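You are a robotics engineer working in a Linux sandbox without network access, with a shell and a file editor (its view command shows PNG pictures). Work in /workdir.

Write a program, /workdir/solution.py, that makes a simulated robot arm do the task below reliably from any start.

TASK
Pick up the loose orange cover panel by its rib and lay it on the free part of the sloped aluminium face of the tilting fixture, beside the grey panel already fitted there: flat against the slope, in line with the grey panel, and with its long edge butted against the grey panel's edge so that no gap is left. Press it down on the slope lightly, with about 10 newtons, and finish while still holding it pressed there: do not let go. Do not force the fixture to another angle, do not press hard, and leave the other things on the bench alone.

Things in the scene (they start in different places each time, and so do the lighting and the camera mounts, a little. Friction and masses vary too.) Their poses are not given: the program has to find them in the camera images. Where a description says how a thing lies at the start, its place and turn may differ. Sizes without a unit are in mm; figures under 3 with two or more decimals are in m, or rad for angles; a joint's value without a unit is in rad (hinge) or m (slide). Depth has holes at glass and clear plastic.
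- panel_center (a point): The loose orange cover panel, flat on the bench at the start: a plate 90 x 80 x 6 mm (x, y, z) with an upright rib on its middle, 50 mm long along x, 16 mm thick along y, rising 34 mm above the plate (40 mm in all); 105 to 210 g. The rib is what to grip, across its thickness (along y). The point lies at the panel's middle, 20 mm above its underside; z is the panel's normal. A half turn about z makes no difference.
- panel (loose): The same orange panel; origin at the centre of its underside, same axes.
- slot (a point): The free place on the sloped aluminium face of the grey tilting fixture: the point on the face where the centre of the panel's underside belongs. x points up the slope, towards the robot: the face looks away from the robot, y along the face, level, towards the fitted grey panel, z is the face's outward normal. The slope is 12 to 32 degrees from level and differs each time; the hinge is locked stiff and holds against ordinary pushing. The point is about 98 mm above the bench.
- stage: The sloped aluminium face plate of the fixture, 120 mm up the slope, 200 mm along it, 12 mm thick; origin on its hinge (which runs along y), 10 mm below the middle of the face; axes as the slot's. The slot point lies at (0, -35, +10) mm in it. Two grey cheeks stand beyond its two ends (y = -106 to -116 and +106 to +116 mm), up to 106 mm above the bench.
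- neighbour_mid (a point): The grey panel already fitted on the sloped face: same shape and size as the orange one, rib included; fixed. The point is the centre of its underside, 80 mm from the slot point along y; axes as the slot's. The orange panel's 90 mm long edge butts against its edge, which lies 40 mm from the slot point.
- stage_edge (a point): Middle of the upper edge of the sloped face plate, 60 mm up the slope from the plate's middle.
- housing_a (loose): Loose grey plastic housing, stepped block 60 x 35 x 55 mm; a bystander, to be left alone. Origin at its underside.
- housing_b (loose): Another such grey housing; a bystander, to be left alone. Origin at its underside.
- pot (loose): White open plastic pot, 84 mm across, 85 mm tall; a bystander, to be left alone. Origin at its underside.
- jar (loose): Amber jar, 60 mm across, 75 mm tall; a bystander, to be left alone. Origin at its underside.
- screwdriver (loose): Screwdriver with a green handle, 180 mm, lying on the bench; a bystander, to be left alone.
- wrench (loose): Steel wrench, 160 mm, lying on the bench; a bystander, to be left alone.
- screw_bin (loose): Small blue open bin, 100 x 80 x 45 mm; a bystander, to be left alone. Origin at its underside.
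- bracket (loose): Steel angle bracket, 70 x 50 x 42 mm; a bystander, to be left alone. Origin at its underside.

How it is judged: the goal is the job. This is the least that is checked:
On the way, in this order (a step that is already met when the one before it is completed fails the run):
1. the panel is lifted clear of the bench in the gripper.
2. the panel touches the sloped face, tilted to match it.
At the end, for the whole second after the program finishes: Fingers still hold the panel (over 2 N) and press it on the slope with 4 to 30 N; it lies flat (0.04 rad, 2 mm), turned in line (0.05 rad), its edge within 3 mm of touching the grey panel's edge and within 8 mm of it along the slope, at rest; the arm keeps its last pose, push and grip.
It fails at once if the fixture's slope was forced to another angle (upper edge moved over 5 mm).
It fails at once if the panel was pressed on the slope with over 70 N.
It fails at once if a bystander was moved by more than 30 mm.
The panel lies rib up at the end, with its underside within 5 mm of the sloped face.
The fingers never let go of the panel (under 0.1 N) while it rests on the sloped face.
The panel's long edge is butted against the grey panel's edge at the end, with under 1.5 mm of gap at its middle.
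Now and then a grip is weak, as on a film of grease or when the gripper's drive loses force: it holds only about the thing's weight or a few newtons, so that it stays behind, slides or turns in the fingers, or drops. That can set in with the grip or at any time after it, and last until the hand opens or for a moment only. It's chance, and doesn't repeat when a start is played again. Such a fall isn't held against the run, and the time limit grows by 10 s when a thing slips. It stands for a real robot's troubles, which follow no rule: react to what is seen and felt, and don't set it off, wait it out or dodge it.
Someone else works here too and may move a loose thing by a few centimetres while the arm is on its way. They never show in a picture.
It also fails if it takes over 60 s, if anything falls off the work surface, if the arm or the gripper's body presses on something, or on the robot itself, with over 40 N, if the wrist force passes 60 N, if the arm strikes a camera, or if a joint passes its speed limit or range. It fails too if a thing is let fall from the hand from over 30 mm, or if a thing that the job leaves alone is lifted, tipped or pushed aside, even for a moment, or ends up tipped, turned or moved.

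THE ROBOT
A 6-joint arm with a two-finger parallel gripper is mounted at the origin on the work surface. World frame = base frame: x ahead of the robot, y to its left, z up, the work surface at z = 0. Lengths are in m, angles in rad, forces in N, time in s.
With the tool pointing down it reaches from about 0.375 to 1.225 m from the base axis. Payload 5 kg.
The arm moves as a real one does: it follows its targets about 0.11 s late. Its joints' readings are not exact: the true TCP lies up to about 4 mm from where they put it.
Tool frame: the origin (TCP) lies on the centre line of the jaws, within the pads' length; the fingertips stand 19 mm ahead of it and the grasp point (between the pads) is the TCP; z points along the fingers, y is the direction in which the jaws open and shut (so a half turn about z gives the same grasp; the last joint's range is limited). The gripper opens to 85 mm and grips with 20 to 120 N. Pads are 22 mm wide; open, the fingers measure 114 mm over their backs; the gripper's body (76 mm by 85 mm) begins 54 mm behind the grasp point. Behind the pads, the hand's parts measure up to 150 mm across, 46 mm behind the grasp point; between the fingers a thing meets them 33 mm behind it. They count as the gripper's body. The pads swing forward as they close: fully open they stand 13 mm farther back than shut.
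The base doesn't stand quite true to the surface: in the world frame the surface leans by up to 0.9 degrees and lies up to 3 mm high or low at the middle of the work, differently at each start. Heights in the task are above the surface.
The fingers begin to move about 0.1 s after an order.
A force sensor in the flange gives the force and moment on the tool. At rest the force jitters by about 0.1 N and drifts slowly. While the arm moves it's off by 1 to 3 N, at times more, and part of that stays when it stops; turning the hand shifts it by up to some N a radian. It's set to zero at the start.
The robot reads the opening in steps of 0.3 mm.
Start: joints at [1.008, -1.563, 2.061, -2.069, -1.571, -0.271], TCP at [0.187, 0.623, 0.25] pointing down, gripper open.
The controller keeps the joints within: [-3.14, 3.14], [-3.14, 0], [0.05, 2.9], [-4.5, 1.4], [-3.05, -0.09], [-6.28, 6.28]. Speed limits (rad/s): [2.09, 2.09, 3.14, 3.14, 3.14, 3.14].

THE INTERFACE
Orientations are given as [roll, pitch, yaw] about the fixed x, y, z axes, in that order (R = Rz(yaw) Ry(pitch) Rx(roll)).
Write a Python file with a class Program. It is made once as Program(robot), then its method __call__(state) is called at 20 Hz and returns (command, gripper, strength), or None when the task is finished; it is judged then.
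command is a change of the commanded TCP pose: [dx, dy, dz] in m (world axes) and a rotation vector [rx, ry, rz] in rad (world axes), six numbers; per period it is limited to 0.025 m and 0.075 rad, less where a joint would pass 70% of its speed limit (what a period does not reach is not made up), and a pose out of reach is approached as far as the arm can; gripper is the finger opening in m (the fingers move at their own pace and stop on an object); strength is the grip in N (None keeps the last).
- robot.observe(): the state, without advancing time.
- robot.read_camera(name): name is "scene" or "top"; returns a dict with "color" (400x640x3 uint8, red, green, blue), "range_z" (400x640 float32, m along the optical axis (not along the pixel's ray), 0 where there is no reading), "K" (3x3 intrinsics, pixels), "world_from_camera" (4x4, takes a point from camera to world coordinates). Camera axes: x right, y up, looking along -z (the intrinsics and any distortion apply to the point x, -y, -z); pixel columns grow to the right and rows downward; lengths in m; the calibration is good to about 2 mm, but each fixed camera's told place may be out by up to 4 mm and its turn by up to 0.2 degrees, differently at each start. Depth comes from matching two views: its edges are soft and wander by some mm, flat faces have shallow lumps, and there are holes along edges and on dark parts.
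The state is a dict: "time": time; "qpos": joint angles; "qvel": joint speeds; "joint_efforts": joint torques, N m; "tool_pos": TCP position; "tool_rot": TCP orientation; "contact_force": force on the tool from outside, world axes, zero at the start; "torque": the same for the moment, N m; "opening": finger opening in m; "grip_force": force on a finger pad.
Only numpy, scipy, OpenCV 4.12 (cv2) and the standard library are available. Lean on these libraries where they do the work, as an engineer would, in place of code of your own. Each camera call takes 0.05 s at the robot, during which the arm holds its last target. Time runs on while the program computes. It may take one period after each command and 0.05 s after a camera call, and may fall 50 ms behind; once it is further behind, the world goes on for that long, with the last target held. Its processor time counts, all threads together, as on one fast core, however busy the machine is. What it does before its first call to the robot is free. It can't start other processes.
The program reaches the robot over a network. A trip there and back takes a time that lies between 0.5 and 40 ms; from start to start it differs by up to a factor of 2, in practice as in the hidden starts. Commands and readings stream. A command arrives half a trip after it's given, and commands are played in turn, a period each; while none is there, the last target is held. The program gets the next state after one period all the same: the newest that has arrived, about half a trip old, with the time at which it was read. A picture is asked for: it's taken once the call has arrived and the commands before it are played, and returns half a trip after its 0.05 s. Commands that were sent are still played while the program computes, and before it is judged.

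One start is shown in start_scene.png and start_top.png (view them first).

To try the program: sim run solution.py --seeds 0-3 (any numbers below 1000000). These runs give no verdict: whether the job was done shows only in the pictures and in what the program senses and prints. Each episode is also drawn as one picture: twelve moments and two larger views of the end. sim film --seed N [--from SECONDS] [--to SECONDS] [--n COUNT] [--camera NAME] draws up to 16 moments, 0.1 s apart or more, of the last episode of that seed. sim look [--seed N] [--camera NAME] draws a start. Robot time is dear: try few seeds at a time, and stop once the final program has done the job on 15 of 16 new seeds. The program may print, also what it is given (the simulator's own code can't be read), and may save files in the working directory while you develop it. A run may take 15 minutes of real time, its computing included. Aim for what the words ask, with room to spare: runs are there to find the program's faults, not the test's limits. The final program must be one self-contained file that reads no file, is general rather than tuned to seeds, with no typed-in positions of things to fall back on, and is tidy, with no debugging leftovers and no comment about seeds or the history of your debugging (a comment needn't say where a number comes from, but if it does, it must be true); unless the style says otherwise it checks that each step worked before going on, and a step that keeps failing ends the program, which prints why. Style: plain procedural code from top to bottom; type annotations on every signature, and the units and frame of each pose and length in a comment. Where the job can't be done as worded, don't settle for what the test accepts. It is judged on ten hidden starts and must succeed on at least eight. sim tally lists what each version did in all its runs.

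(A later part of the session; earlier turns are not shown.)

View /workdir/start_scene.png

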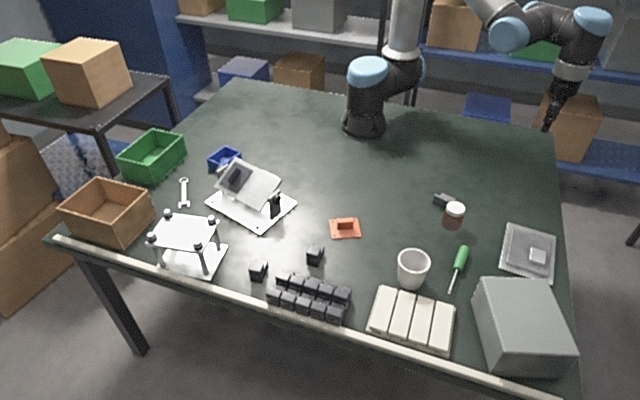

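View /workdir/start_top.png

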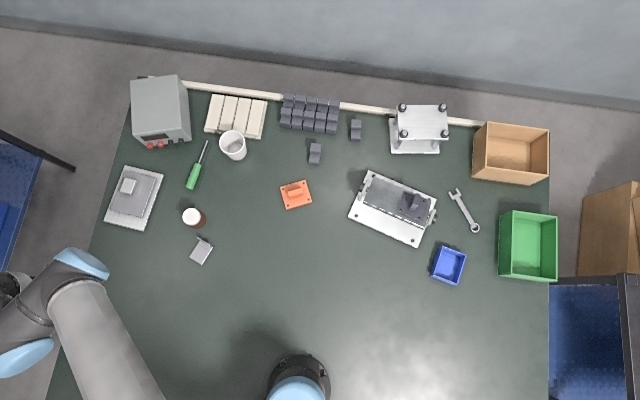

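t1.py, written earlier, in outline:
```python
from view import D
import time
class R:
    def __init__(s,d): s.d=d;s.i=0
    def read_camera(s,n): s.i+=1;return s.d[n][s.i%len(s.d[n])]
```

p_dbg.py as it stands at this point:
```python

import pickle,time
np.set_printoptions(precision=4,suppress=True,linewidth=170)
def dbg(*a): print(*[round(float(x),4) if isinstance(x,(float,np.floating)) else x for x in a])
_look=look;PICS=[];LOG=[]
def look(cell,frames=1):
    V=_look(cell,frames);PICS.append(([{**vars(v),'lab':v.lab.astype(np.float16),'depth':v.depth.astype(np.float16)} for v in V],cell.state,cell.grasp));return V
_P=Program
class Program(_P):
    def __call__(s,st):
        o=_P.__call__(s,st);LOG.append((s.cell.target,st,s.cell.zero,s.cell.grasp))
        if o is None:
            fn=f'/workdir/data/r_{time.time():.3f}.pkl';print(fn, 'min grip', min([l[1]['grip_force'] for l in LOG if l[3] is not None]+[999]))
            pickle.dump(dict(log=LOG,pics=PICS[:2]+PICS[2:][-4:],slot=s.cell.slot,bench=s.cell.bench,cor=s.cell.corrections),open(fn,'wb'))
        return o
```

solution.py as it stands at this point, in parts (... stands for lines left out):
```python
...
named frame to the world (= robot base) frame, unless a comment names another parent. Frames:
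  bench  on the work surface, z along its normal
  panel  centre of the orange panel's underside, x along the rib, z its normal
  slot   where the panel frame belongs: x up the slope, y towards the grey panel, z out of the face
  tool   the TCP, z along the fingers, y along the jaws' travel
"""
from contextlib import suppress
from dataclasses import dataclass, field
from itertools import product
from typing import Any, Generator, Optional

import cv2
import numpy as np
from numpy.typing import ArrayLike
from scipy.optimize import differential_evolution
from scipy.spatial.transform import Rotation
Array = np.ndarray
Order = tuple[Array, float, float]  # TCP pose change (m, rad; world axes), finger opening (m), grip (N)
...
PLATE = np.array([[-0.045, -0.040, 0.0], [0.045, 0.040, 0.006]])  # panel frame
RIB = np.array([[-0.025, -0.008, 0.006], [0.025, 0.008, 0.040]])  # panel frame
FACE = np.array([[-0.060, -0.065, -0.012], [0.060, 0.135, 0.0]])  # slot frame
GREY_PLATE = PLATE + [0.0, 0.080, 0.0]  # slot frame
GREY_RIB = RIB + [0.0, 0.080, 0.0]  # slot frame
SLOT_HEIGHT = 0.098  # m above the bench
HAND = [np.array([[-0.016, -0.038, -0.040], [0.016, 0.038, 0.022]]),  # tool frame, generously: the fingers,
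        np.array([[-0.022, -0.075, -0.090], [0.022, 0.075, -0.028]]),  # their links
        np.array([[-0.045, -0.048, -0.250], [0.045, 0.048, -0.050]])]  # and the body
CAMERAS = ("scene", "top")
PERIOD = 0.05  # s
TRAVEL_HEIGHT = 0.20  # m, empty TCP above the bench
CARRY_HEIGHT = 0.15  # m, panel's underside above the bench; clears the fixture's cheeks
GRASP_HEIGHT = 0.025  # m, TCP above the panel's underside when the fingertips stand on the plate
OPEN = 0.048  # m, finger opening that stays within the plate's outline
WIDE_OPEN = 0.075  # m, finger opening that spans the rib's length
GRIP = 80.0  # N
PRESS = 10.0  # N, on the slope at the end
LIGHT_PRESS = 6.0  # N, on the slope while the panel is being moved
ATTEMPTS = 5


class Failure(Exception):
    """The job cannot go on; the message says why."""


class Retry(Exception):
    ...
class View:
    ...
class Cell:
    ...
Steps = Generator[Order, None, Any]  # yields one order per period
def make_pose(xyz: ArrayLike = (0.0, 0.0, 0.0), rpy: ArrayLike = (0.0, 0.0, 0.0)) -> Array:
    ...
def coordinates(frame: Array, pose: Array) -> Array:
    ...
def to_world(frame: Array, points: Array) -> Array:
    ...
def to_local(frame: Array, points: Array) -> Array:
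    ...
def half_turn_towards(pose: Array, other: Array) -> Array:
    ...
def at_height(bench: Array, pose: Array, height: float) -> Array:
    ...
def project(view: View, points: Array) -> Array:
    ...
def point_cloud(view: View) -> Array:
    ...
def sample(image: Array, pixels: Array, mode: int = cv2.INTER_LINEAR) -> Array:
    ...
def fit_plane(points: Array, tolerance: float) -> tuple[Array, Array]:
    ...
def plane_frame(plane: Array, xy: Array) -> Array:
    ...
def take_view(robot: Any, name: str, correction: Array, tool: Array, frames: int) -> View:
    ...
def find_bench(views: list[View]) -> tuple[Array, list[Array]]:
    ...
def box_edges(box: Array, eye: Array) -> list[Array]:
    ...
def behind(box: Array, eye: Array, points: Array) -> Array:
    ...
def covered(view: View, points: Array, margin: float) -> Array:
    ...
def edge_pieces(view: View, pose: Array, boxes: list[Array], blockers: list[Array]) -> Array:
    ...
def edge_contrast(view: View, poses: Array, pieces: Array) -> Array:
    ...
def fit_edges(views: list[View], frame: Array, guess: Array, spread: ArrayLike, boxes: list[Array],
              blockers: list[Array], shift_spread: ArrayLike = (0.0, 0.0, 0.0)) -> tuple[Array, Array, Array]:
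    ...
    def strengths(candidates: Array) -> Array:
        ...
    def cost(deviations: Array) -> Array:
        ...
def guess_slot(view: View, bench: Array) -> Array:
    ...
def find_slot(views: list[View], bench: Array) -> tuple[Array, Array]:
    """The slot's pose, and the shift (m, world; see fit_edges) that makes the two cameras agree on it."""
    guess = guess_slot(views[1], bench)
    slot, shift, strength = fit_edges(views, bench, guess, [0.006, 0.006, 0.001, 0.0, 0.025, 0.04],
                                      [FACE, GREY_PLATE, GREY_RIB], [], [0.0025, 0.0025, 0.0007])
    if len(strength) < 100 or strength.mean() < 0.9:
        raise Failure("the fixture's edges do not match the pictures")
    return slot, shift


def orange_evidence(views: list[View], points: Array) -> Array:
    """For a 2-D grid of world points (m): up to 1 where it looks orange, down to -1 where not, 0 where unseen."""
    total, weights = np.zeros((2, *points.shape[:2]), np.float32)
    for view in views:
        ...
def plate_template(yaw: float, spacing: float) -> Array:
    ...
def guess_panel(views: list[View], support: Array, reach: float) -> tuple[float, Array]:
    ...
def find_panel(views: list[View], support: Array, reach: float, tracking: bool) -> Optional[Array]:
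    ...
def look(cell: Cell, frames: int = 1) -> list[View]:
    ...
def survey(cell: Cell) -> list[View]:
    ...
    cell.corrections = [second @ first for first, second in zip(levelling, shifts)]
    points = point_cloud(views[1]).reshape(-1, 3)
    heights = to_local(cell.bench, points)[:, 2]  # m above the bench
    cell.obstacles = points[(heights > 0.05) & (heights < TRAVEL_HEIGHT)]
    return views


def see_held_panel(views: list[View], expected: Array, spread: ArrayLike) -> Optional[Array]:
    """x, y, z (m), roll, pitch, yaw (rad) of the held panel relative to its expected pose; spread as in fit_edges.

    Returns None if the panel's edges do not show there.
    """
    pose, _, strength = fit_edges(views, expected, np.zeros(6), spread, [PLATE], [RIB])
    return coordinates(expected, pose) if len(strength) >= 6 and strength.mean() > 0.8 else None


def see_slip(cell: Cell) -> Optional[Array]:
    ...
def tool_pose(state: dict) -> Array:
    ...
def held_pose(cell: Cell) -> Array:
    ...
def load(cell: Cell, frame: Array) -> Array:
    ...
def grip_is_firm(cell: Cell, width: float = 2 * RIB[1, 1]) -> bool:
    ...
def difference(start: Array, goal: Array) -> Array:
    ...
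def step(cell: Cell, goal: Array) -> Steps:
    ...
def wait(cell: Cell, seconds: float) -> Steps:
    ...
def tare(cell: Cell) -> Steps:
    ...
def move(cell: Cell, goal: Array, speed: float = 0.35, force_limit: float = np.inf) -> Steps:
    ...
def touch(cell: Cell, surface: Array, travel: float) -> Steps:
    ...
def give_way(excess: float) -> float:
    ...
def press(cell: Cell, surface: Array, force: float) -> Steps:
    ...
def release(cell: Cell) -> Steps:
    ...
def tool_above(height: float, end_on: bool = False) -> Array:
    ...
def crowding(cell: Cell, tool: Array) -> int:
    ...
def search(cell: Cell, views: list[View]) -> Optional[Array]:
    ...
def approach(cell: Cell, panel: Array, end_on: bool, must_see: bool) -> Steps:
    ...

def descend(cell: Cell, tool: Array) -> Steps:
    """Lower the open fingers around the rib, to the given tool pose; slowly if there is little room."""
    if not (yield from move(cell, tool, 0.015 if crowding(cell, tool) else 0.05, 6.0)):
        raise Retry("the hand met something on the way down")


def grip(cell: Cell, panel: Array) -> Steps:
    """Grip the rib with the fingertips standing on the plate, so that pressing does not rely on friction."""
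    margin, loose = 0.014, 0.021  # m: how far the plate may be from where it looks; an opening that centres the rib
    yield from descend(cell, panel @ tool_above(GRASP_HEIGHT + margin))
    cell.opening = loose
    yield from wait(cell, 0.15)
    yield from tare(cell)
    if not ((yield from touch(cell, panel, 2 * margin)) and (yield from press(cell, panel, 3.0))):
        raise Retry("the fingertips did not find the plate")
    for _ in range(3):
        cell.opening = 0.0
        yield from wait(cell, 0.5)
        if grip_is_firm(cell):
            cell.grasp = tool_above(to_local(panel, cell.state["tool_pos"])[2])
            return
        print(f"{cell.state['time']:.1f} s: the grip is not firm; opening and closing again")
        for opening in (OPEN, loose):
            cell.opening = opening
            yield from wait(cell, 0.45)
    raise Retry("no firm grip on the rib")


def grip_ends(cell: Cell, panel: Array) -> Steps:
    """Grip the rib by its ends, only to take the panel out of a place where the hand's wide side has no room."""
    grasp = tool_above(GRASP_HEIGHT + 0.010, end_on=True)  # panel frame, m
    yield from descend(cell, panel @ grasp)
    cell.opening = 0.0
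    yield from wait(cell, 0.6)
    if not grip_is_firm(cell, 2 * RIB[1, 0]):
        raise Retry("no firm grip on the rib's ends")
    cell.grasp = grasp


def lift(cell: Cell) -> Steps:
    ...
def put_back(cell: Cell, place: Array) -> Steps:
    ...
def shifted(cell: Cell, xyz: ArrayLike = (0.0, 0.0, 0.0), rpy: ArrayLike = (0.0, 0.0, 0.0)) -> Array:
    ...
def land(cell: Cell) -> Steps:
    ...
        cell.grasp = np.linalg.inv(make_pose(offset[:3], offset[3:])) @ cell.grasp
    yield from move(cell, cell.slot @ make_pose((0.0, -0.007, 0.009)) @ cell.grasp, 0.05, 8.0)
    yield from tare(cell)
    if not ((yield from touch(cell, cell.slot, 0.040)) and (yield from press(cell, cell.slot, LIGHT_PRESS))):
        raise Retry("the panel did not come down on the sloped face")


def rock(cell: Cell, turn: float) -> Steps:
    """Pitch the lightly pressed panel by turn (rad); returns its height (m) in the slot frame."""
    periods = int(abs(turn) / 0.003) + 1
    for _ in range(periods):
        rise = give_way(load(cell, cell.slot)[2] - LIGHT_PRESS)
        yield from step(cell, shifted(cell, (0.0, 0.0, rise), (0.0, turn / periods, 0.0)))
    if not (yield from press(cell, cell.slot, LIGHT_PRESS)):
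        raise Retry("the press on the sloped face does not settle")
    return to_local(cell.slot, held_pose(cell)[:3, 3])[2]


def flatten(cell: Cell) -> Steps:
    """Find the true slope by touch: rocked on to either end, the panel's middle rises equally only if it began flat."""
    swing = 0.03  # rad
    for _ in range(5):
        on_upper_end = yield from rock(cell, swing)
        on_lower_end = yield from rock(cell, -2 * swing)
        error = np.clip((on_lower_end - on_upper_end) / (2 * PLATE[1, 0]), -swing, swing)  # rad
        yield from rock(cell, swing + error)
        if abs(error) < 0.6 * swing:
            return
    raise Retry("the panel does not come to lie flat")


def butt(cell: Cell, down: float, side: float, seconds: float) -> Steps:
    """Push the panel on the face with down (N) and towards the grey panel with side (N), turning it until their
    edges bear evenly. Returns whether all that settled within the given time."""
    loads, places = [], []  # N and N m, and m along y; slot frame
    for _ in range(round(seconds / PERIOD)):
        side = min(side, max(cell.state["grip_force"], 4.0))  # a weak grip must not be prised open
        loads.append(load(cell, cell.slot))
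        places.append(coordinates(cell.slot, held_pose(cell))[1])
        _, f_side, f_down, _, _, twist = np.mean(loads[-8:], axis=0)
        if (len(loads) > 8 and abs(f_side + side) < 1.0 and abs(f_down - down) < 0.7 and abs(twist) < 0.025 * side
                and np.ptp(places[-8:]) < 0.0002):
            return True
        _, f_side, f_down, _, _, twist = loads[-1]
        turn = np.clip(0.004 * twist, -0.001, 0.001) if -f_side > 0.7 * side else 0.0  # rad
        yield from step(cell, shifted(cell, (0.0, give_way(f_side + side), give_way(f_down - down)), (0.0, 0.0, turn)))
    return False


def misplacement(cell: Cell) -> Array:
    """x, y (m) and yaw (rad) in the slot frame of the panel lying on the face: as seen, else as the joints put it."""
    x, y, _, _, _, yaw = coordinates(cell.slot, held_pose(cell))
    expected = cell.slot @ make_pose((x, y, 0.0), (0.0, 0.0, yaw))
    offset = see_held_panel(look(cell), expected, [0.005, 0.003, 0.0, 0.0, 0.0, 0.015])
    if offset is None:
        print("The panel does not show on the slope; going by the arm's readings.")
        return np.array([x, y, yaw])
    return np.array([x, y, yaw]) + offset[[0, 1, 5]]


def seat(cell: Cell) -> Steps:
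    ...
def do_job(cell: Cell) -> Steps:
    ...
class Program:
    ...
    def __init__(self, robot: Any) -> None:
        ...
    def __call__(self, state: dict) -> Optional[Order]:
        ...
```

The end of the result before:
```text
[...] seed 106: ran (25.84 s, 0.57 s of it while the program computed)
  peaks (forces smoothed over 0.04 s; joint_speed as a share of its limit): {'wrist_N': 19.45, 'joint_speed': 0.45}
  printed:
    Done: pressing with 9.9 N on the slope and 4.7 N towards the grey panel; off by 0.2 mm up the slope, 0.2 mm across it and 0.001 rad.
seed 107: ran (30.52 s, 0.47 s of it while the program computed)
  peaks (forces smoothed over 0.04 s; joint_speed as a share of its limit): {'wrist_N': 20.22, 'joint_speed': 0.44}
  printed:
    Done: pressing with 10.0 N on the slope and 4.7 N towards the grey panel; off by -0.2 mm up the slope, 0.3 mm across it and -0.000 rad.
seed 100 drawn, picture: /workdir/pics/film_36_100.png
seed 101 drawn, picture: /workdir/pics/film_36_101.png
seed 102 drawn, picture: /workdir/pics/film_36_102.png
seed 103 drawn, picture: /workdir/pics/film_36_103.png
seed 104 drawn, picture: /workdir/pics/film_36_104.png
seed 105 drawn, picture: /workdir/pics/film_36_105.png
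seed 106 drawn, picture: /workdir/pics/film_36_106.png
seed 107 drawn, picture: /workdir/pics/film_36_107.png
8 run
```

```bash
cd /workdir; cat > mkdev.py <<'E'
s=open('solution.py').read()
s=s.replace("        yield from rock(cell, swing + error)\n","        h=yield from rock(cell, swing + error)\n        dbg('rock',cell.state['time'],np.array([on_upper_end,on_lower_end,h,error]),coordinates(cell.slot,held_pose(cell)))\n")
s=s.replace("        if grip_is_firm(cell):\n","        dbg('grip',cell.state['opening'],cell.state['grip_force'],load(cell,panel),coordinates(panel,tool_pose(cell.state)))\n        if grip_is_firm(cell):\n")
s=s.replace("    return coordinates(expected, pose) if","    dbg('held',coordinates(expected,pose),len(strength),strength.mean())\n    return coordinates(expected, pose) if")
s=s.replace("    return slot, shift\n","    dbg('slot',coordinates(bench,slot),coordinates(bench,slot)-guess,shift,strength.mean())\n    return slot, shift\n")
d=open('p_dbg.py').read().replace("o=_P.__call__(s,st);","o=_P.__call__(s,st) if st['time']<STOP else None;")
import sys
open('dev.py','w').write(s+d.replace('STOP',sys.argv[1]))
E
python3 mkdev.py 26; sim run dev.py --seeds 102;python3 mkdev.py 14; sim run dev.py --seeds 100
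```

View /workdir/pics/film_36_102.png

```text
seed 102: ran (27.35 s, 0.3 s of it while the program computed)
  peaks (forces smoothed over 0.04 s; joint_speed as a share of its limit): {'wrist_N': 16.14, 'joint_speed': 0.54}; upsets: ['panel was moved 26 mm at 1.7 s']
  printed:
    slot [ 0.0692 -0.1396  0.099   0.     -0.4881  2.87  ] [ 0.0036  0.0007  0.001   0.     -0.0676  0.0202] [ 0.0006  0.0035 -0.0005] 1.2669
    grip 0.015 78.3005 [ 0.8814  0.4662 10.2591  0.4714 -0.0006  0.0011] [ 0.0001 -0.0007  0.0229  3.1402 -0.0002  0.    ]
    held [-0.0017 -0.0023  0.0052  0.     -0.0196  0.    ] 21 1.4036
    held [-0.0016 -0.0017  0.005   0.      0.      0.    ] 21 1.3945
    held [ 0.0012  0.0019  0.0027  0.     -0.1898 -0.    ] 19 1.2898
    rock 19.7167 [ 0.0091  0.0069  0.007  -0.0252] [-0.0002 -0.0069  0.007   0.0001 -0.0244 -0.0001]
    rock 22.8667 [ 0.0082  0.0059  0.0059 -0.0255] [-0.0002 -0.0069  0.0059  0.0001 -0.0506 -0.0001]
    /workdir/data/r_1799217247.989.pkl min grip 77.75958895683289
seed 102 drawn, picture: /workdir/pics/film_37_102.png
1 run
seed 100: ran (15.37 s, 0.41 s of it while the program computed)
  peaks (forces smoothed over 0.04 s; joint_speed as a share of its limit): {'wrist_N': 13.63, 'joint_speed': 0.37}
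  printed:
    slot [ 0.0947 -0.16    0.0979  0.     -0.5789  2.7428] [ 0.0082  0.007  -0.0001  0.     -0.0226  0.0081] [ 0.0014 -0.0033  0.    ] 1.2892
    grip 0.015 79.9241 [0.4942 0.1886 8.5303 0.4536 0.0485 0.0265] [ 0.0004 -0.0003  0.027   3.141  -0.001   0.    ]
    held [-0.0033  0.0006  0.0004  0.      0.0262  0.    ] 14 1.5056
    held [-0.0024  0.0009  0.0003 -0.      0.     -0.    ] 14 1.486
    held [-0.0054  0.005   0.0016 -0.      0.0568 -0.    ] 27 1.3805
    held [-0.0042  0.0053  0.     -0.      0.     -0.    ] 27 1.3707
    /workdir/data/r_1799217287.761.pkl min grip 78.5904548394683
seed 100 drawn, picture: /workdir/pics/film_38_100.png
1 run
```

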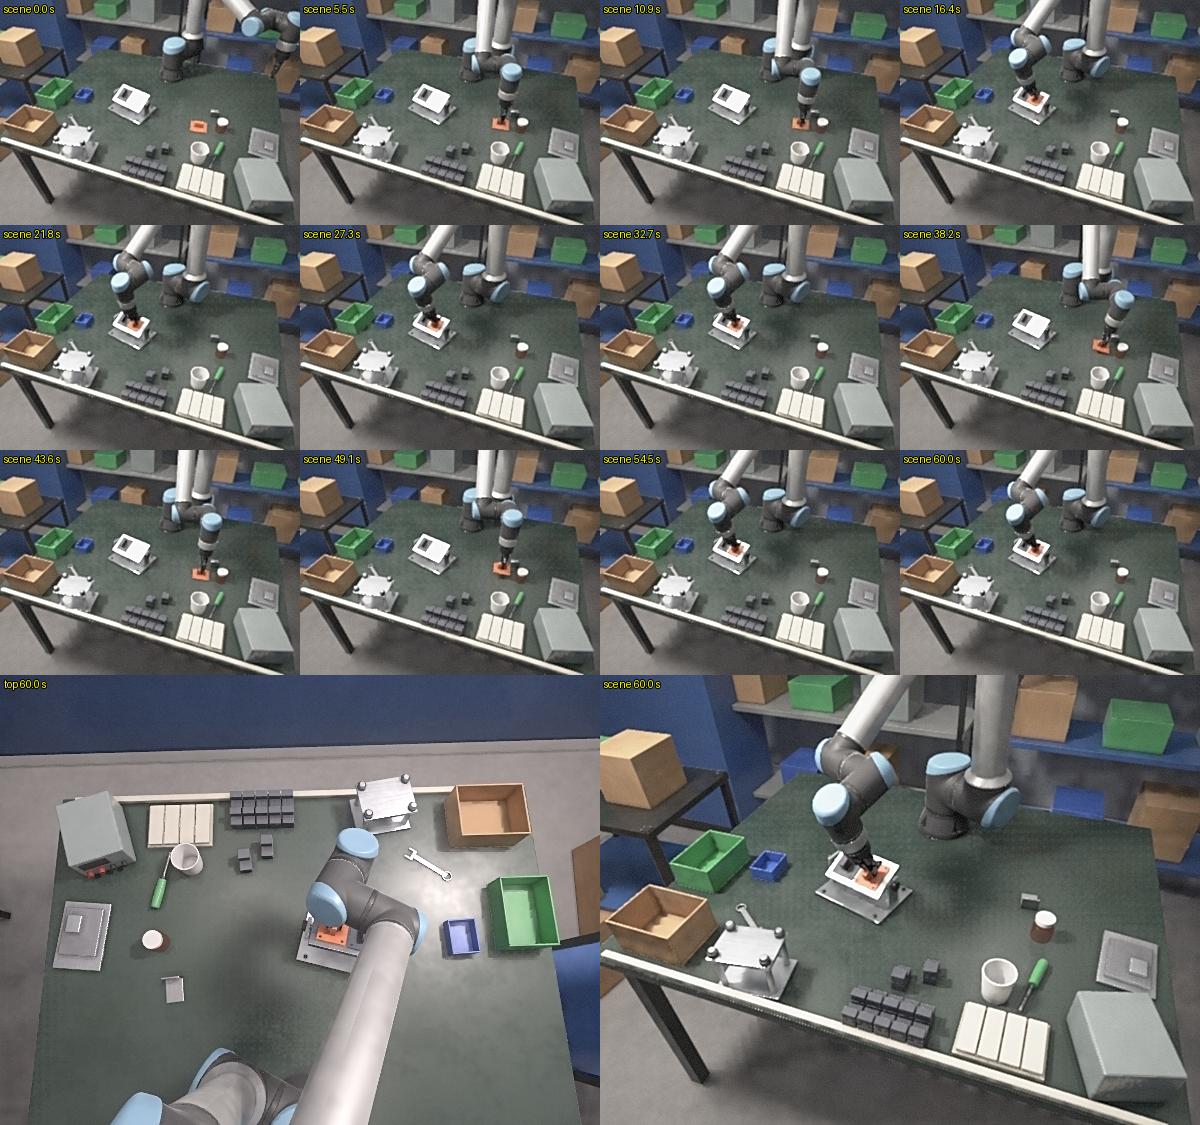

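```bash
cd /workdir; cat > t10.py <<'E'
from t1 import draw
from solution import *
import pickle
np.set_printoptions(precision=4,suppress=True,linewidth=170)
def V_(V): return [View(**{**v,'lab':v['lab'].astype(np.float32),'depth':v['depth'].astype(np.float32)}) for v in V]
d=pickle.load(open('data/r_1799217247.989.pkl','rb'));slot=d['slot']
V=V_(d['pics'][0][0])
for v,c in zip(V,d['cor']): v.pose=c@v.pose
row=[draw(v,[(slot,[FACE,GREY_PLATE,GREY_RIB])],to_world(slot,np.array([0,.035,0])),45,8) for v in V]
for v in V:
    P=to_local(slot,point_cloud(v)).reshape(-1,3);P=P[(abs(P[:,0])<.045)&(P[:,1]>-.05)&(P[:,1]<.03)&(abs(P[:,2])<.02)];print('   depth',fit_plane(P,.006)[0])
Vs,st,g=d['pics'][-1];V=V_(Vs);e=tool_pose(st)@np.linalg.inv(g)
for sp in ([0.007, 0.003, 0.008, 0.0, 0.15, 0.0],[0.005, 0.003, 0.008, 0.0, 0.0, 0.0]):
    p,_,s=fit_edges(V,e,np.zeros(6),sp,[PLATE],[RIB]);print(coordinates(e,p),len(s),s.mean())
    if sp[4]: row2=[draw(v,[(p,[PLATE])],p[:3,3],45,8) for v in V]
cv2.imwrite('pics/f.png',np.vstack([np.hstack(row),np.hstack(row2)]))
E
python3 t10.py
```

View /workdir/pics/f.png

```text
   depth [-0.0453  0.0466 -0.0035]
   depth [-0.0634  0.0154  0.0011]
[ 0.0012  0.0019  0.0027  0.     -0.1898 -0.    ] 19 1.2899212
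[-0.0025  0.0017  0.007  -0.      0.     -0.    ] 19 1.2130055
```

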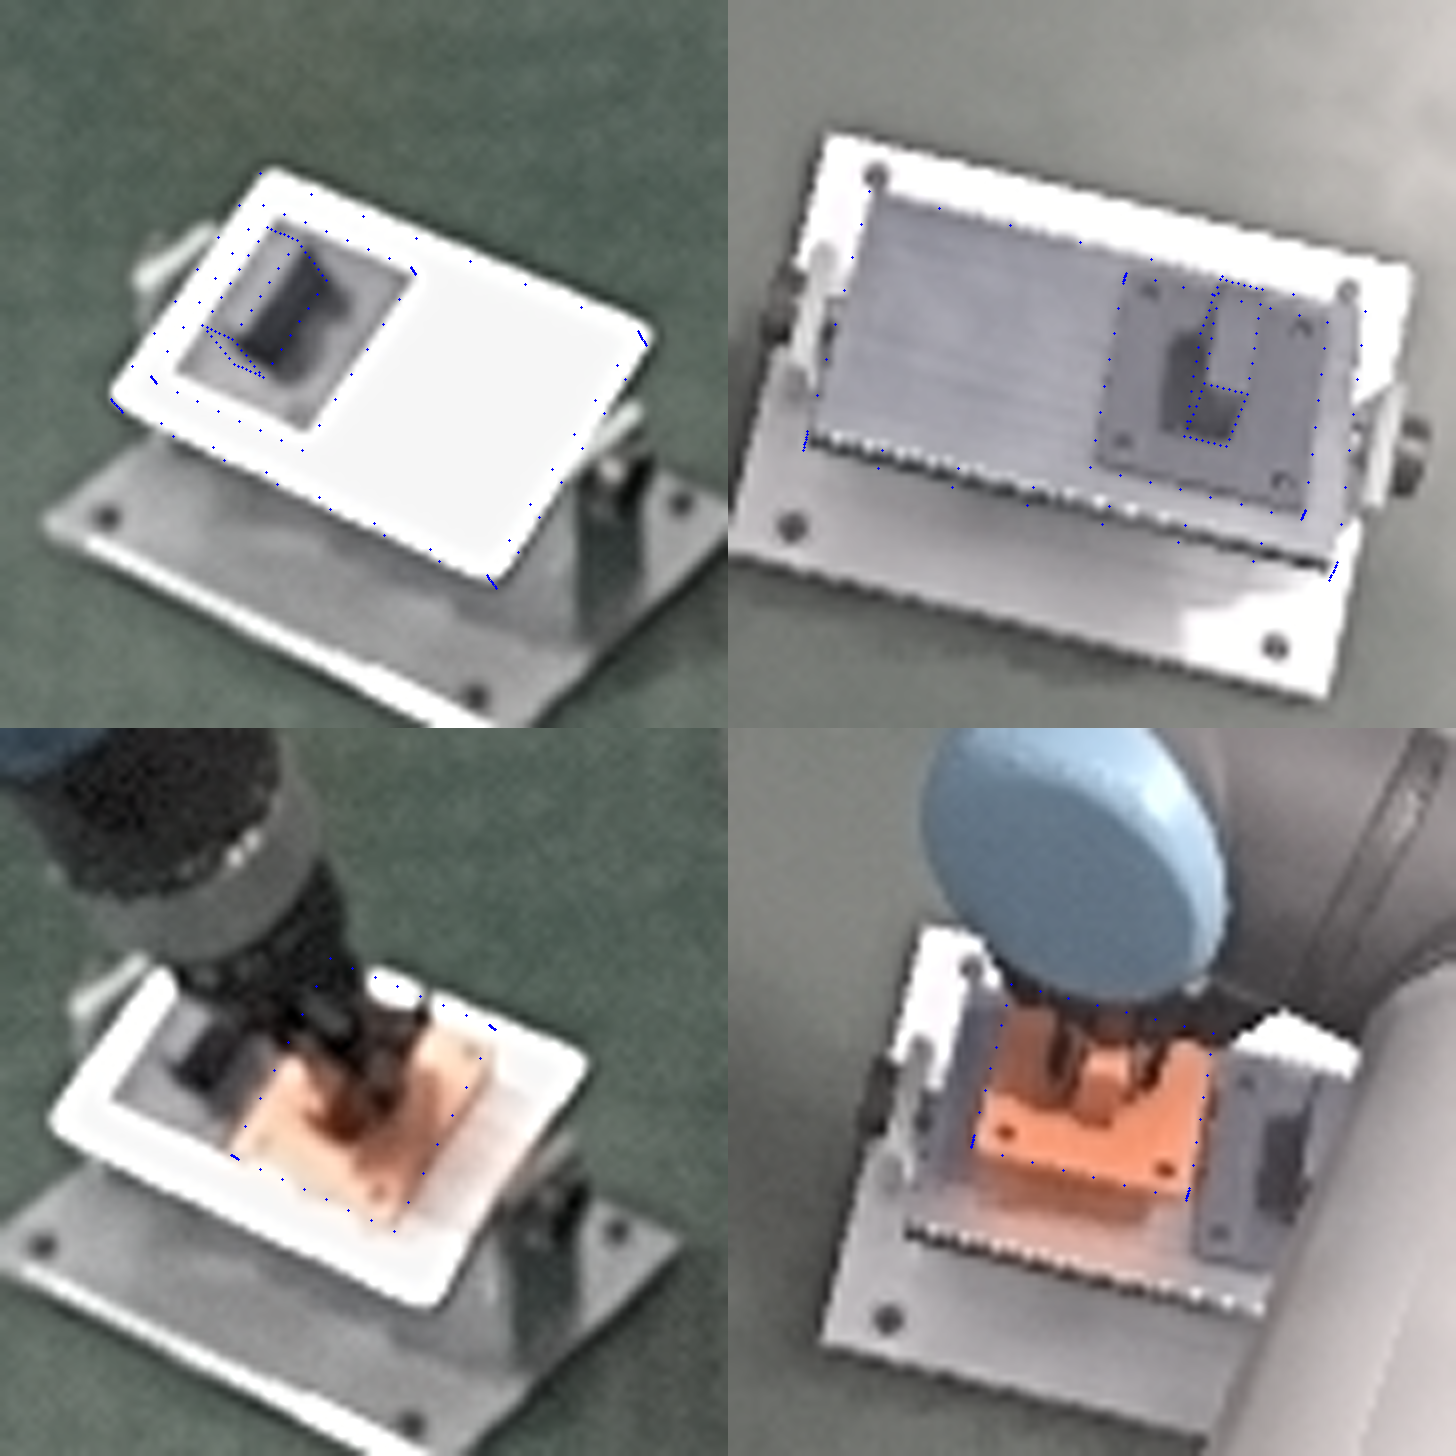

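```bash
cd /workdir; cp solution.py v1.py; python3 - <<'E'
s=open('solution.py').read()
def rep(a,b,n=1):
    global s
    assert s.count(a)==n,(a,s.count(a));s=s.replace(a,b)
def cut(a,b,new):
    global s
    i=s.index(a);j=s.index(b,i);s=s[:i]+new+s[j:]
rep("import dataclass, field","import dataclass, field, replace")
rep('''        raise Failure("the fixture's edges do not match the pictures")
    return slot, shift
''','''        raise Failure("the fixture's edges do not match the pictures")
    tilts = []  # rad; a bright face blooms, which skews its edges, so depth gets the larger say in the slope
    for view in views:
        points = to_local(slot, point_cloud(view)).reshape(-1, 3)
        bare = points[np.all(np.abs(points - [0.0, -0.010, 0.0]) < [0.045, 0.040, 0.020], axis=1)]  # m, slot frame
        tilts.append(-fit_plane(bare, 0.006)[0][0] if len(bare) > 200 else 0.0)
    return slot @ make_pose(rpy=(0.0, 0.7 * np.mean(tilts), 0.0)), shift
''')
cut("def see_held_panel(","# -------",'''def see_held_panel(views: list[View], expected: Array, spread: ArrayLike) -> tuple[Optional[Array], float]:
    """x, y, z (m), roll, pitch, yaw (rad) of the held panel relative to its expected pose, and its edges' strength.

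    spread is as in fit_edges. The first result is None if the panel's edges do not show there.
    """
    mostly_hue = np.float32([0.3, 1.0, 1.0])  # the hand and the fixture are full of stark but colourless edges
    views = [replace(view, lab=view.lab * mostly_hue) for view in views]
    pose, _, strength = fit_edges(views, expected, np.zeros(6), spread, [PLATE], [RIB])
    if len(strength) < 6 or strength.mean() < 0.6:
        return None, 0.0
    return coordinates(expected, pose), float(strength.mean())


def see_slip(cell: Cell) -> Optional[Array]:
    """Offset as in see_held_panel, for a panel in the air that may have slid or turned between the pads."""
    views = look(cell)
    slid, slid_strength = see_held_panel(views, held_pose(cell), [0.005, 0.003, 0.008, 0.0, 0.0, 0.0])
    turned, turned_strength = see_held_panel(views, held_pose(cell), [0.007, 0.003, 0.008, 0.0, 0.15, 0.0])
    return turned if turned_strength > slid_strength + 0.15 else slid


''')
rep("    offset = see_held_panel(look(cell), expected","    offset, _ = see_held_panel(look(cell), expected")
cut("def grip(","def grip_ends",'''def grip(cell: Cell, panel: Array) -> Steps:
    """Grip the rib with the fingertips standing on the plate, so that pressing does not rely on friction."""
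    margin = 0.014  # m by which the plate may be higher or lower than it looks
    yield from descend(cell, panel @ tool_above(GRASP_HEIGHT + margin))
    for _ in range(2):
        cell.opening = 0.021  # m; centres the rib loosely
        yield from wait(cell, 0.15)
        yield from tare(cell)
        if not ((yield from touch(cell, panel, 2 * margin)) and (yield from press(cell, panel, 3.0))):
            raise Retry("the fingertips did not find the plate")
        cell.opening = 0.0
        yield from wait(cell, 0.5)
        if grip_is_firm(cell):
            cell.grasp = tool_above(to_local(panel, cell.state["tool_pos"])[2])
            return
        print(f"{cell.state['time']:.1f} s: the grip is not firm ({cell.state['grip_force']:.0f} N); letting go")
        cell.opening = OPEN
        yield from wait(cell, 0.4)
        yield from move(cell, cell.target @ make_pose((0.0, 0.0, -0.005)))  # m, tool frame: off the plate
    raise Retry("no firm grip on the rib")


''')
cut("def rock(","def butt",'''def rock(cell: Cell, turn: float) -> Steps:
    """Pitch the lightly pressed panel by turn (rad) in one period; returns its height (m) in the slot frame."""
    rise = give_way(load(cell, cell.slot)[2] - LIGHT_PRESS)
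    yield from step(cell, shifted(cell, (0.0, 0.0, rise), (0.0, turn, 0.0)))
    return to_local(cell.slot, held_pose(cell)[:3, 3])[2]


def rock_onto_end(cell: Cell, direction: int) -> Steps:
    """Pitch the panel until it rides up on its upper (direction +1) or lower (-1) end.

    Returns the height (m) of its middle and its pitch (rad) there, in the slot frame.
    """
    lowest = np.inf  # m, slot frame
    for _ in range(round(0.45 / ROCK_STEP)):
        height = yield from rock(cell, direction * ROCK_STEP)
        lowest = min(lowest, height)
        if height > lowest + 0.0006 and (yield from press(cell, cell.slot, LIGHT_PRESS)):
            return coordinates(cell.slot, held_pose(cell))[[2, 4]]
    raise Retry("the panel does not rock on the sloped face")


def flatten(cell: Cell) -> Steps:
    """Find the true slope by touch: the height of the panel's middle against its pitch is a V, lowest when flat."""
    ends = {1: (yield from rock_onto_end(cell, 1))}
    for direction in (-1, 1, -1, 1):
        ends[direction] = yield from rock_onto_end(cell, direction)
        (upper_height, upper_pitch), (lower_height, lower_pitch) = ends[1], ends[-1]
        if abs(upper_height - lower_height) < 0.0012:  # m: both points lie near the bottom of the V
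            flat = (upper_pitch + lower_pitch) / 2 - (upper_height - lower_height) / (2 * PLATE[1, 0])  # rad
            turn = flat - ends[direction][1]
            periods = int(abs(turn) / ROCK_STEP) + 1
            for _ in range(periods):
                yield from rock(cell, turn / periods)
            if (yield from press(cell, cell.slot, LIGHT_PRESS)):
                return
    raise Retry("the panel does not come to lie flat")


''')
rep("ATTEMPTS = 5","ROCK_STEP = 0.003  # rad per period while feeling for the slope\nATTEMPTS = 5")
open('solution.py','w').write(s)
E
cat > t11.py <<'E'
from solution import *
import pickle,glob,solution
np.set_printoptions(precision=4,suppress=True,linewidth=170)
def V_(V,st): return [View(**{**v,'tool':tool_pose(st),'lab':v['lab'].astype(np.float32),'depth':v['depth'].astype(np.float32)}) for v in V]
for fn in sorted(glob.glob('data/r_*')):
    d=pickle.load(open(fn,'rb'));out=''
    T,st,z,g=d['log'][-1];Vs,s0,_=d['pics'][0];V=V_(Vs,s0);b,lev=find_bench(V)
    for v,c in zip(V,lev): v.pose=c@v.pose
    sl,_=find_slot(V,b)
    print(fn[-11:],'slope err old,new',*[round(coordinates(k,tool_pose(st)@np.linalg.inv(g))[4],3) if g is not None else None for k in (d['slot'],sl)])
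    for Vs,st,g in d['pics']:
        if g is None: continue
        V=V_(Vs,st);e=tool_pose(st)@np.linalg.inv(g)
        a=see_held_panel(V,e,[0.005, 0.003, 0.008, 0.0, 0.0, 0.0]);b=see_held_panel(V,e,[0.007, 0.003, 0.008, 0.0, 0.15, 0.0])
        print('    h=%.3f'%to_local(d['slot'],e[:3,3])[2],None if a[0] is None else a[0][:3],round(a[1],2),None if b[0] is None else b[0][[0,2,4]],round(b[1],2))
E
python3 t11.py
```

```text
795.825.pkl slope err old,new 0.007 0.014
    h=0.038 [ 0.0001 -0.0002 -0.0022] 1.0 [ 0.0001 -0.0016 -0.0152] 1.0
    h=0.025 [-0.0008  0.0003 -0.0052] 0.82 [-0.0009 -0.0049 -0.0342] 0.82
    h=0.002 [-0.0009  0.0005 -0.0034] 0.96 [-0.0009 -0.0024 -0.0226] 0.96
796.698.pkl slope err old,new -0.007 0.008
    h=-0.034 [ 0.0004 -0.0008 -0.0039] 0.99 [ 0.0007 -0.0032  0.0037] 0.99
    h=0.025 [-0.0029  0.0003 -0.0015] 0.91 [-0.0036 -0.0012  0.0065] 0.91
    h=0.002 [ 0.0004  0.0004 -0.0021] 0.99 [-0.0002 -0.0015  0.0005] 0.99
799.043.pkl slope err old,new 0.006 -0.002
    h=0.014 [0.0022 0.0002 0.0005] 1.05 [ 0.0023  0.0005 -0.0054] 1.05
    h=0.025 [-0.0049  0.0018  0.0063] 0.76 [-0.0056  0.0054  0.0169] 0.77
    h=0.004 [ 0.0013  0.0013 -0.0014] 0.82 [ 0.0012 -0.002   0.0098] 0.82
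799.878.pkl slope err old,new 0.005 0.014
    h=-0.056 [0.0018 0.0007 0.0072] 0.97 [0.0025 0.0052 0.0347] 0.97
    h=0.025 [0.0055 0.0005 0.0055] 0.86 [ 0.0063  0.006  -0.0045] 0.87
    h=-0.001 [ 0.0011  0.0008 -0.0013] 0.95 [ 0.0005 -0.0011  0.0322] 0.95
991.735.pkl slope err old,new 0.003 -0.012
    h=0.028 [-0.0011 -0.0022 -0.0013] 1.09 [-0.0009 -0.002  -0.0295] 1.09
    h=0.025 [-0.0001  0.0018  0.001 ] 0.94 [-0.0001  0.0014 -0.0029] 0.94
    h=0.002 [ 0.0036  0.0003 -0.0015] 1.05 [ 0.0036 -0.0006  0.0124] 1.05
    h=0.002 [ 0.0033  0.0008 -0.0011] 1.05 [ 0.0029 -0.0003  0.0338] 1.05
000.065.pkl slope err old,new 0.021 0.009
    h=0.054 [ 0.0008 -0.0003  0.0003] 1.03 [ 0.0016 -0.0004  0.0221] 1.04
    h=0.025 [-0.0001  0.0009  0.0026] 0.77 [-0.0009  0.0019  0.0147] 0.77
    h=0.002 [-0.0023  0.0004  0.0004] 0.99 [-0.0022  0.0005 -0.0023] 0.99
    h=0.001 [-0.0016  0.0006 -0.0011] 1.0 [-0.002   0.     -0.0009] 1.0
003.808.pkl slope err old,new 0.03 0.034
    h=0.049 [-0.0009 -0.0009  0.0002] 0.68 [-0.0011 -0.0005 -0.0097] 0.68
    h=0.025 [-0.0003  0.0022  0.0009] 0.88 [-0.      0.0013  0.0017] 0.88
    h=-0.002 [ 0.0011  0.0005 -0.0016] 0.86 [ 0.0013 -0.0021  0.0314] 0.87
    h=-0.002 [ 0.0017  0.0007 -0.002 ] 0.85 [ 0.0007 -0.0022  0.0515] 0.86
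555.020.pkl slope err old,new 0.016 0.018
    h=-0.035 [-0.0003 -0.0025  0.    ] 0.66 [-0.0004  0.0007  0.0089] 0.67
    h=0.025 [-0.0003  0.0012  0.0038] 0.85 [-0.0002  0.002  -0.047 ] 0.86
    h=-0.003 [ 0.0014  0.0012 -0.0065] 0.93 [ 0.0007 -0.0043  0.0706] 0.95
    h=-0.003 [ 0.0019  0.0013 -0.0052] 0.92 [ 0.0013 -0.004   0.0566] 0.93
742.896.pkl slope err old,new -0.001 -0.006
    h=0.013 [ 0.0001 -0.002  -0.0014] 1.06 [ 0.0002 -0.0018 -0.0094] 1.07
    h=0.025 [-0.0024  0.0004  0.0023] 0.89 [-0.0021  0.0026 -0.0068] 0.89
    h=0.001 [ 0.0003  0.0006 -0.0027] 0.95 [ 0.0001 -0.0027  0.0171] 0.96
    h=0.001 [ 0.0006  0.0004 -0.0029] 0.99 [-0.0003 -0.0025  0.0435] 0.99
789.506.pkl slope err old,new None None
    h=0.027 [-0.0008 -0.001  -0.0012] 1.01 [-0.0009 -0.0012  0.0058] 1.01
791.117.pkl slope err old,new None None
    h=0.029 [ 0.0012 -0.0005 -0.0001] 1.01 [ 0.0013 -0.0009  0.014 ] 1.01
935.001.pkl slope err old,new 0.018 0.007
    h=-0.053 [-0.0003  0.0002  0.0008] 1.07 [-0.0002  0.0003 -0.0263] 1.07
    h=0.025 [-0.003   0.     -0.0042] 0.9 [-0.0037 -0.0053 -0.0071] 0.91
    h=0.006 [ 0.0013 -0.0009 -0.0022] 0.97 [ 0.002  -0.0026 -0.0232] 0.98
    h=0.006 [ 0.0016  0.0002 -0.0027] 1.0 [ 0.0013 -0.0029  0.0222] 1.0
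945.615.pkl slope err old,new 0.025 -0.003
    h=-0.053 [-0.0024 -0.0002  0.0018] 1.06 [-0.0029  0.0022  0.0083] 1.07
    h=0.025 [-0.0058  0.0015 -0.0083] 0.79 [-0.0082 -0.0099  0.0625] 0.82
    h=0.005 [-0.0003 -0.001  -0.0029] 0.9 [-0.0004 -0.003   0.017 ] 0.9
    h=0.005 [ 0.0001 -0.0011 -0.0036] 0.92 [ 0.0001 -0.0035  0.0016] 0.92
247.989.pkl slope err old,new -0.076 -0.115
    h=-0.016 [-0.0019 -0.      0.0005] 1.01 [-0.0023  0.0007  0.0003] 1.01
    h=0.025 [0.0004 0.0016 0.0025] 0.79 [ 0.0005  0.0044 -0.1194] 0.83
287.761.pkl slope err old,new -0.0 0.007
    h=-0.010 [-0.0008 -0.0015  0.0004] 0.96 [-0.0019 -0.001  -0.0169] 0.96
    h=0.025 [-0.0037  0.0043  0.0013] 0.92 [-0.0045  0.0021  0.0502] 0.93
```

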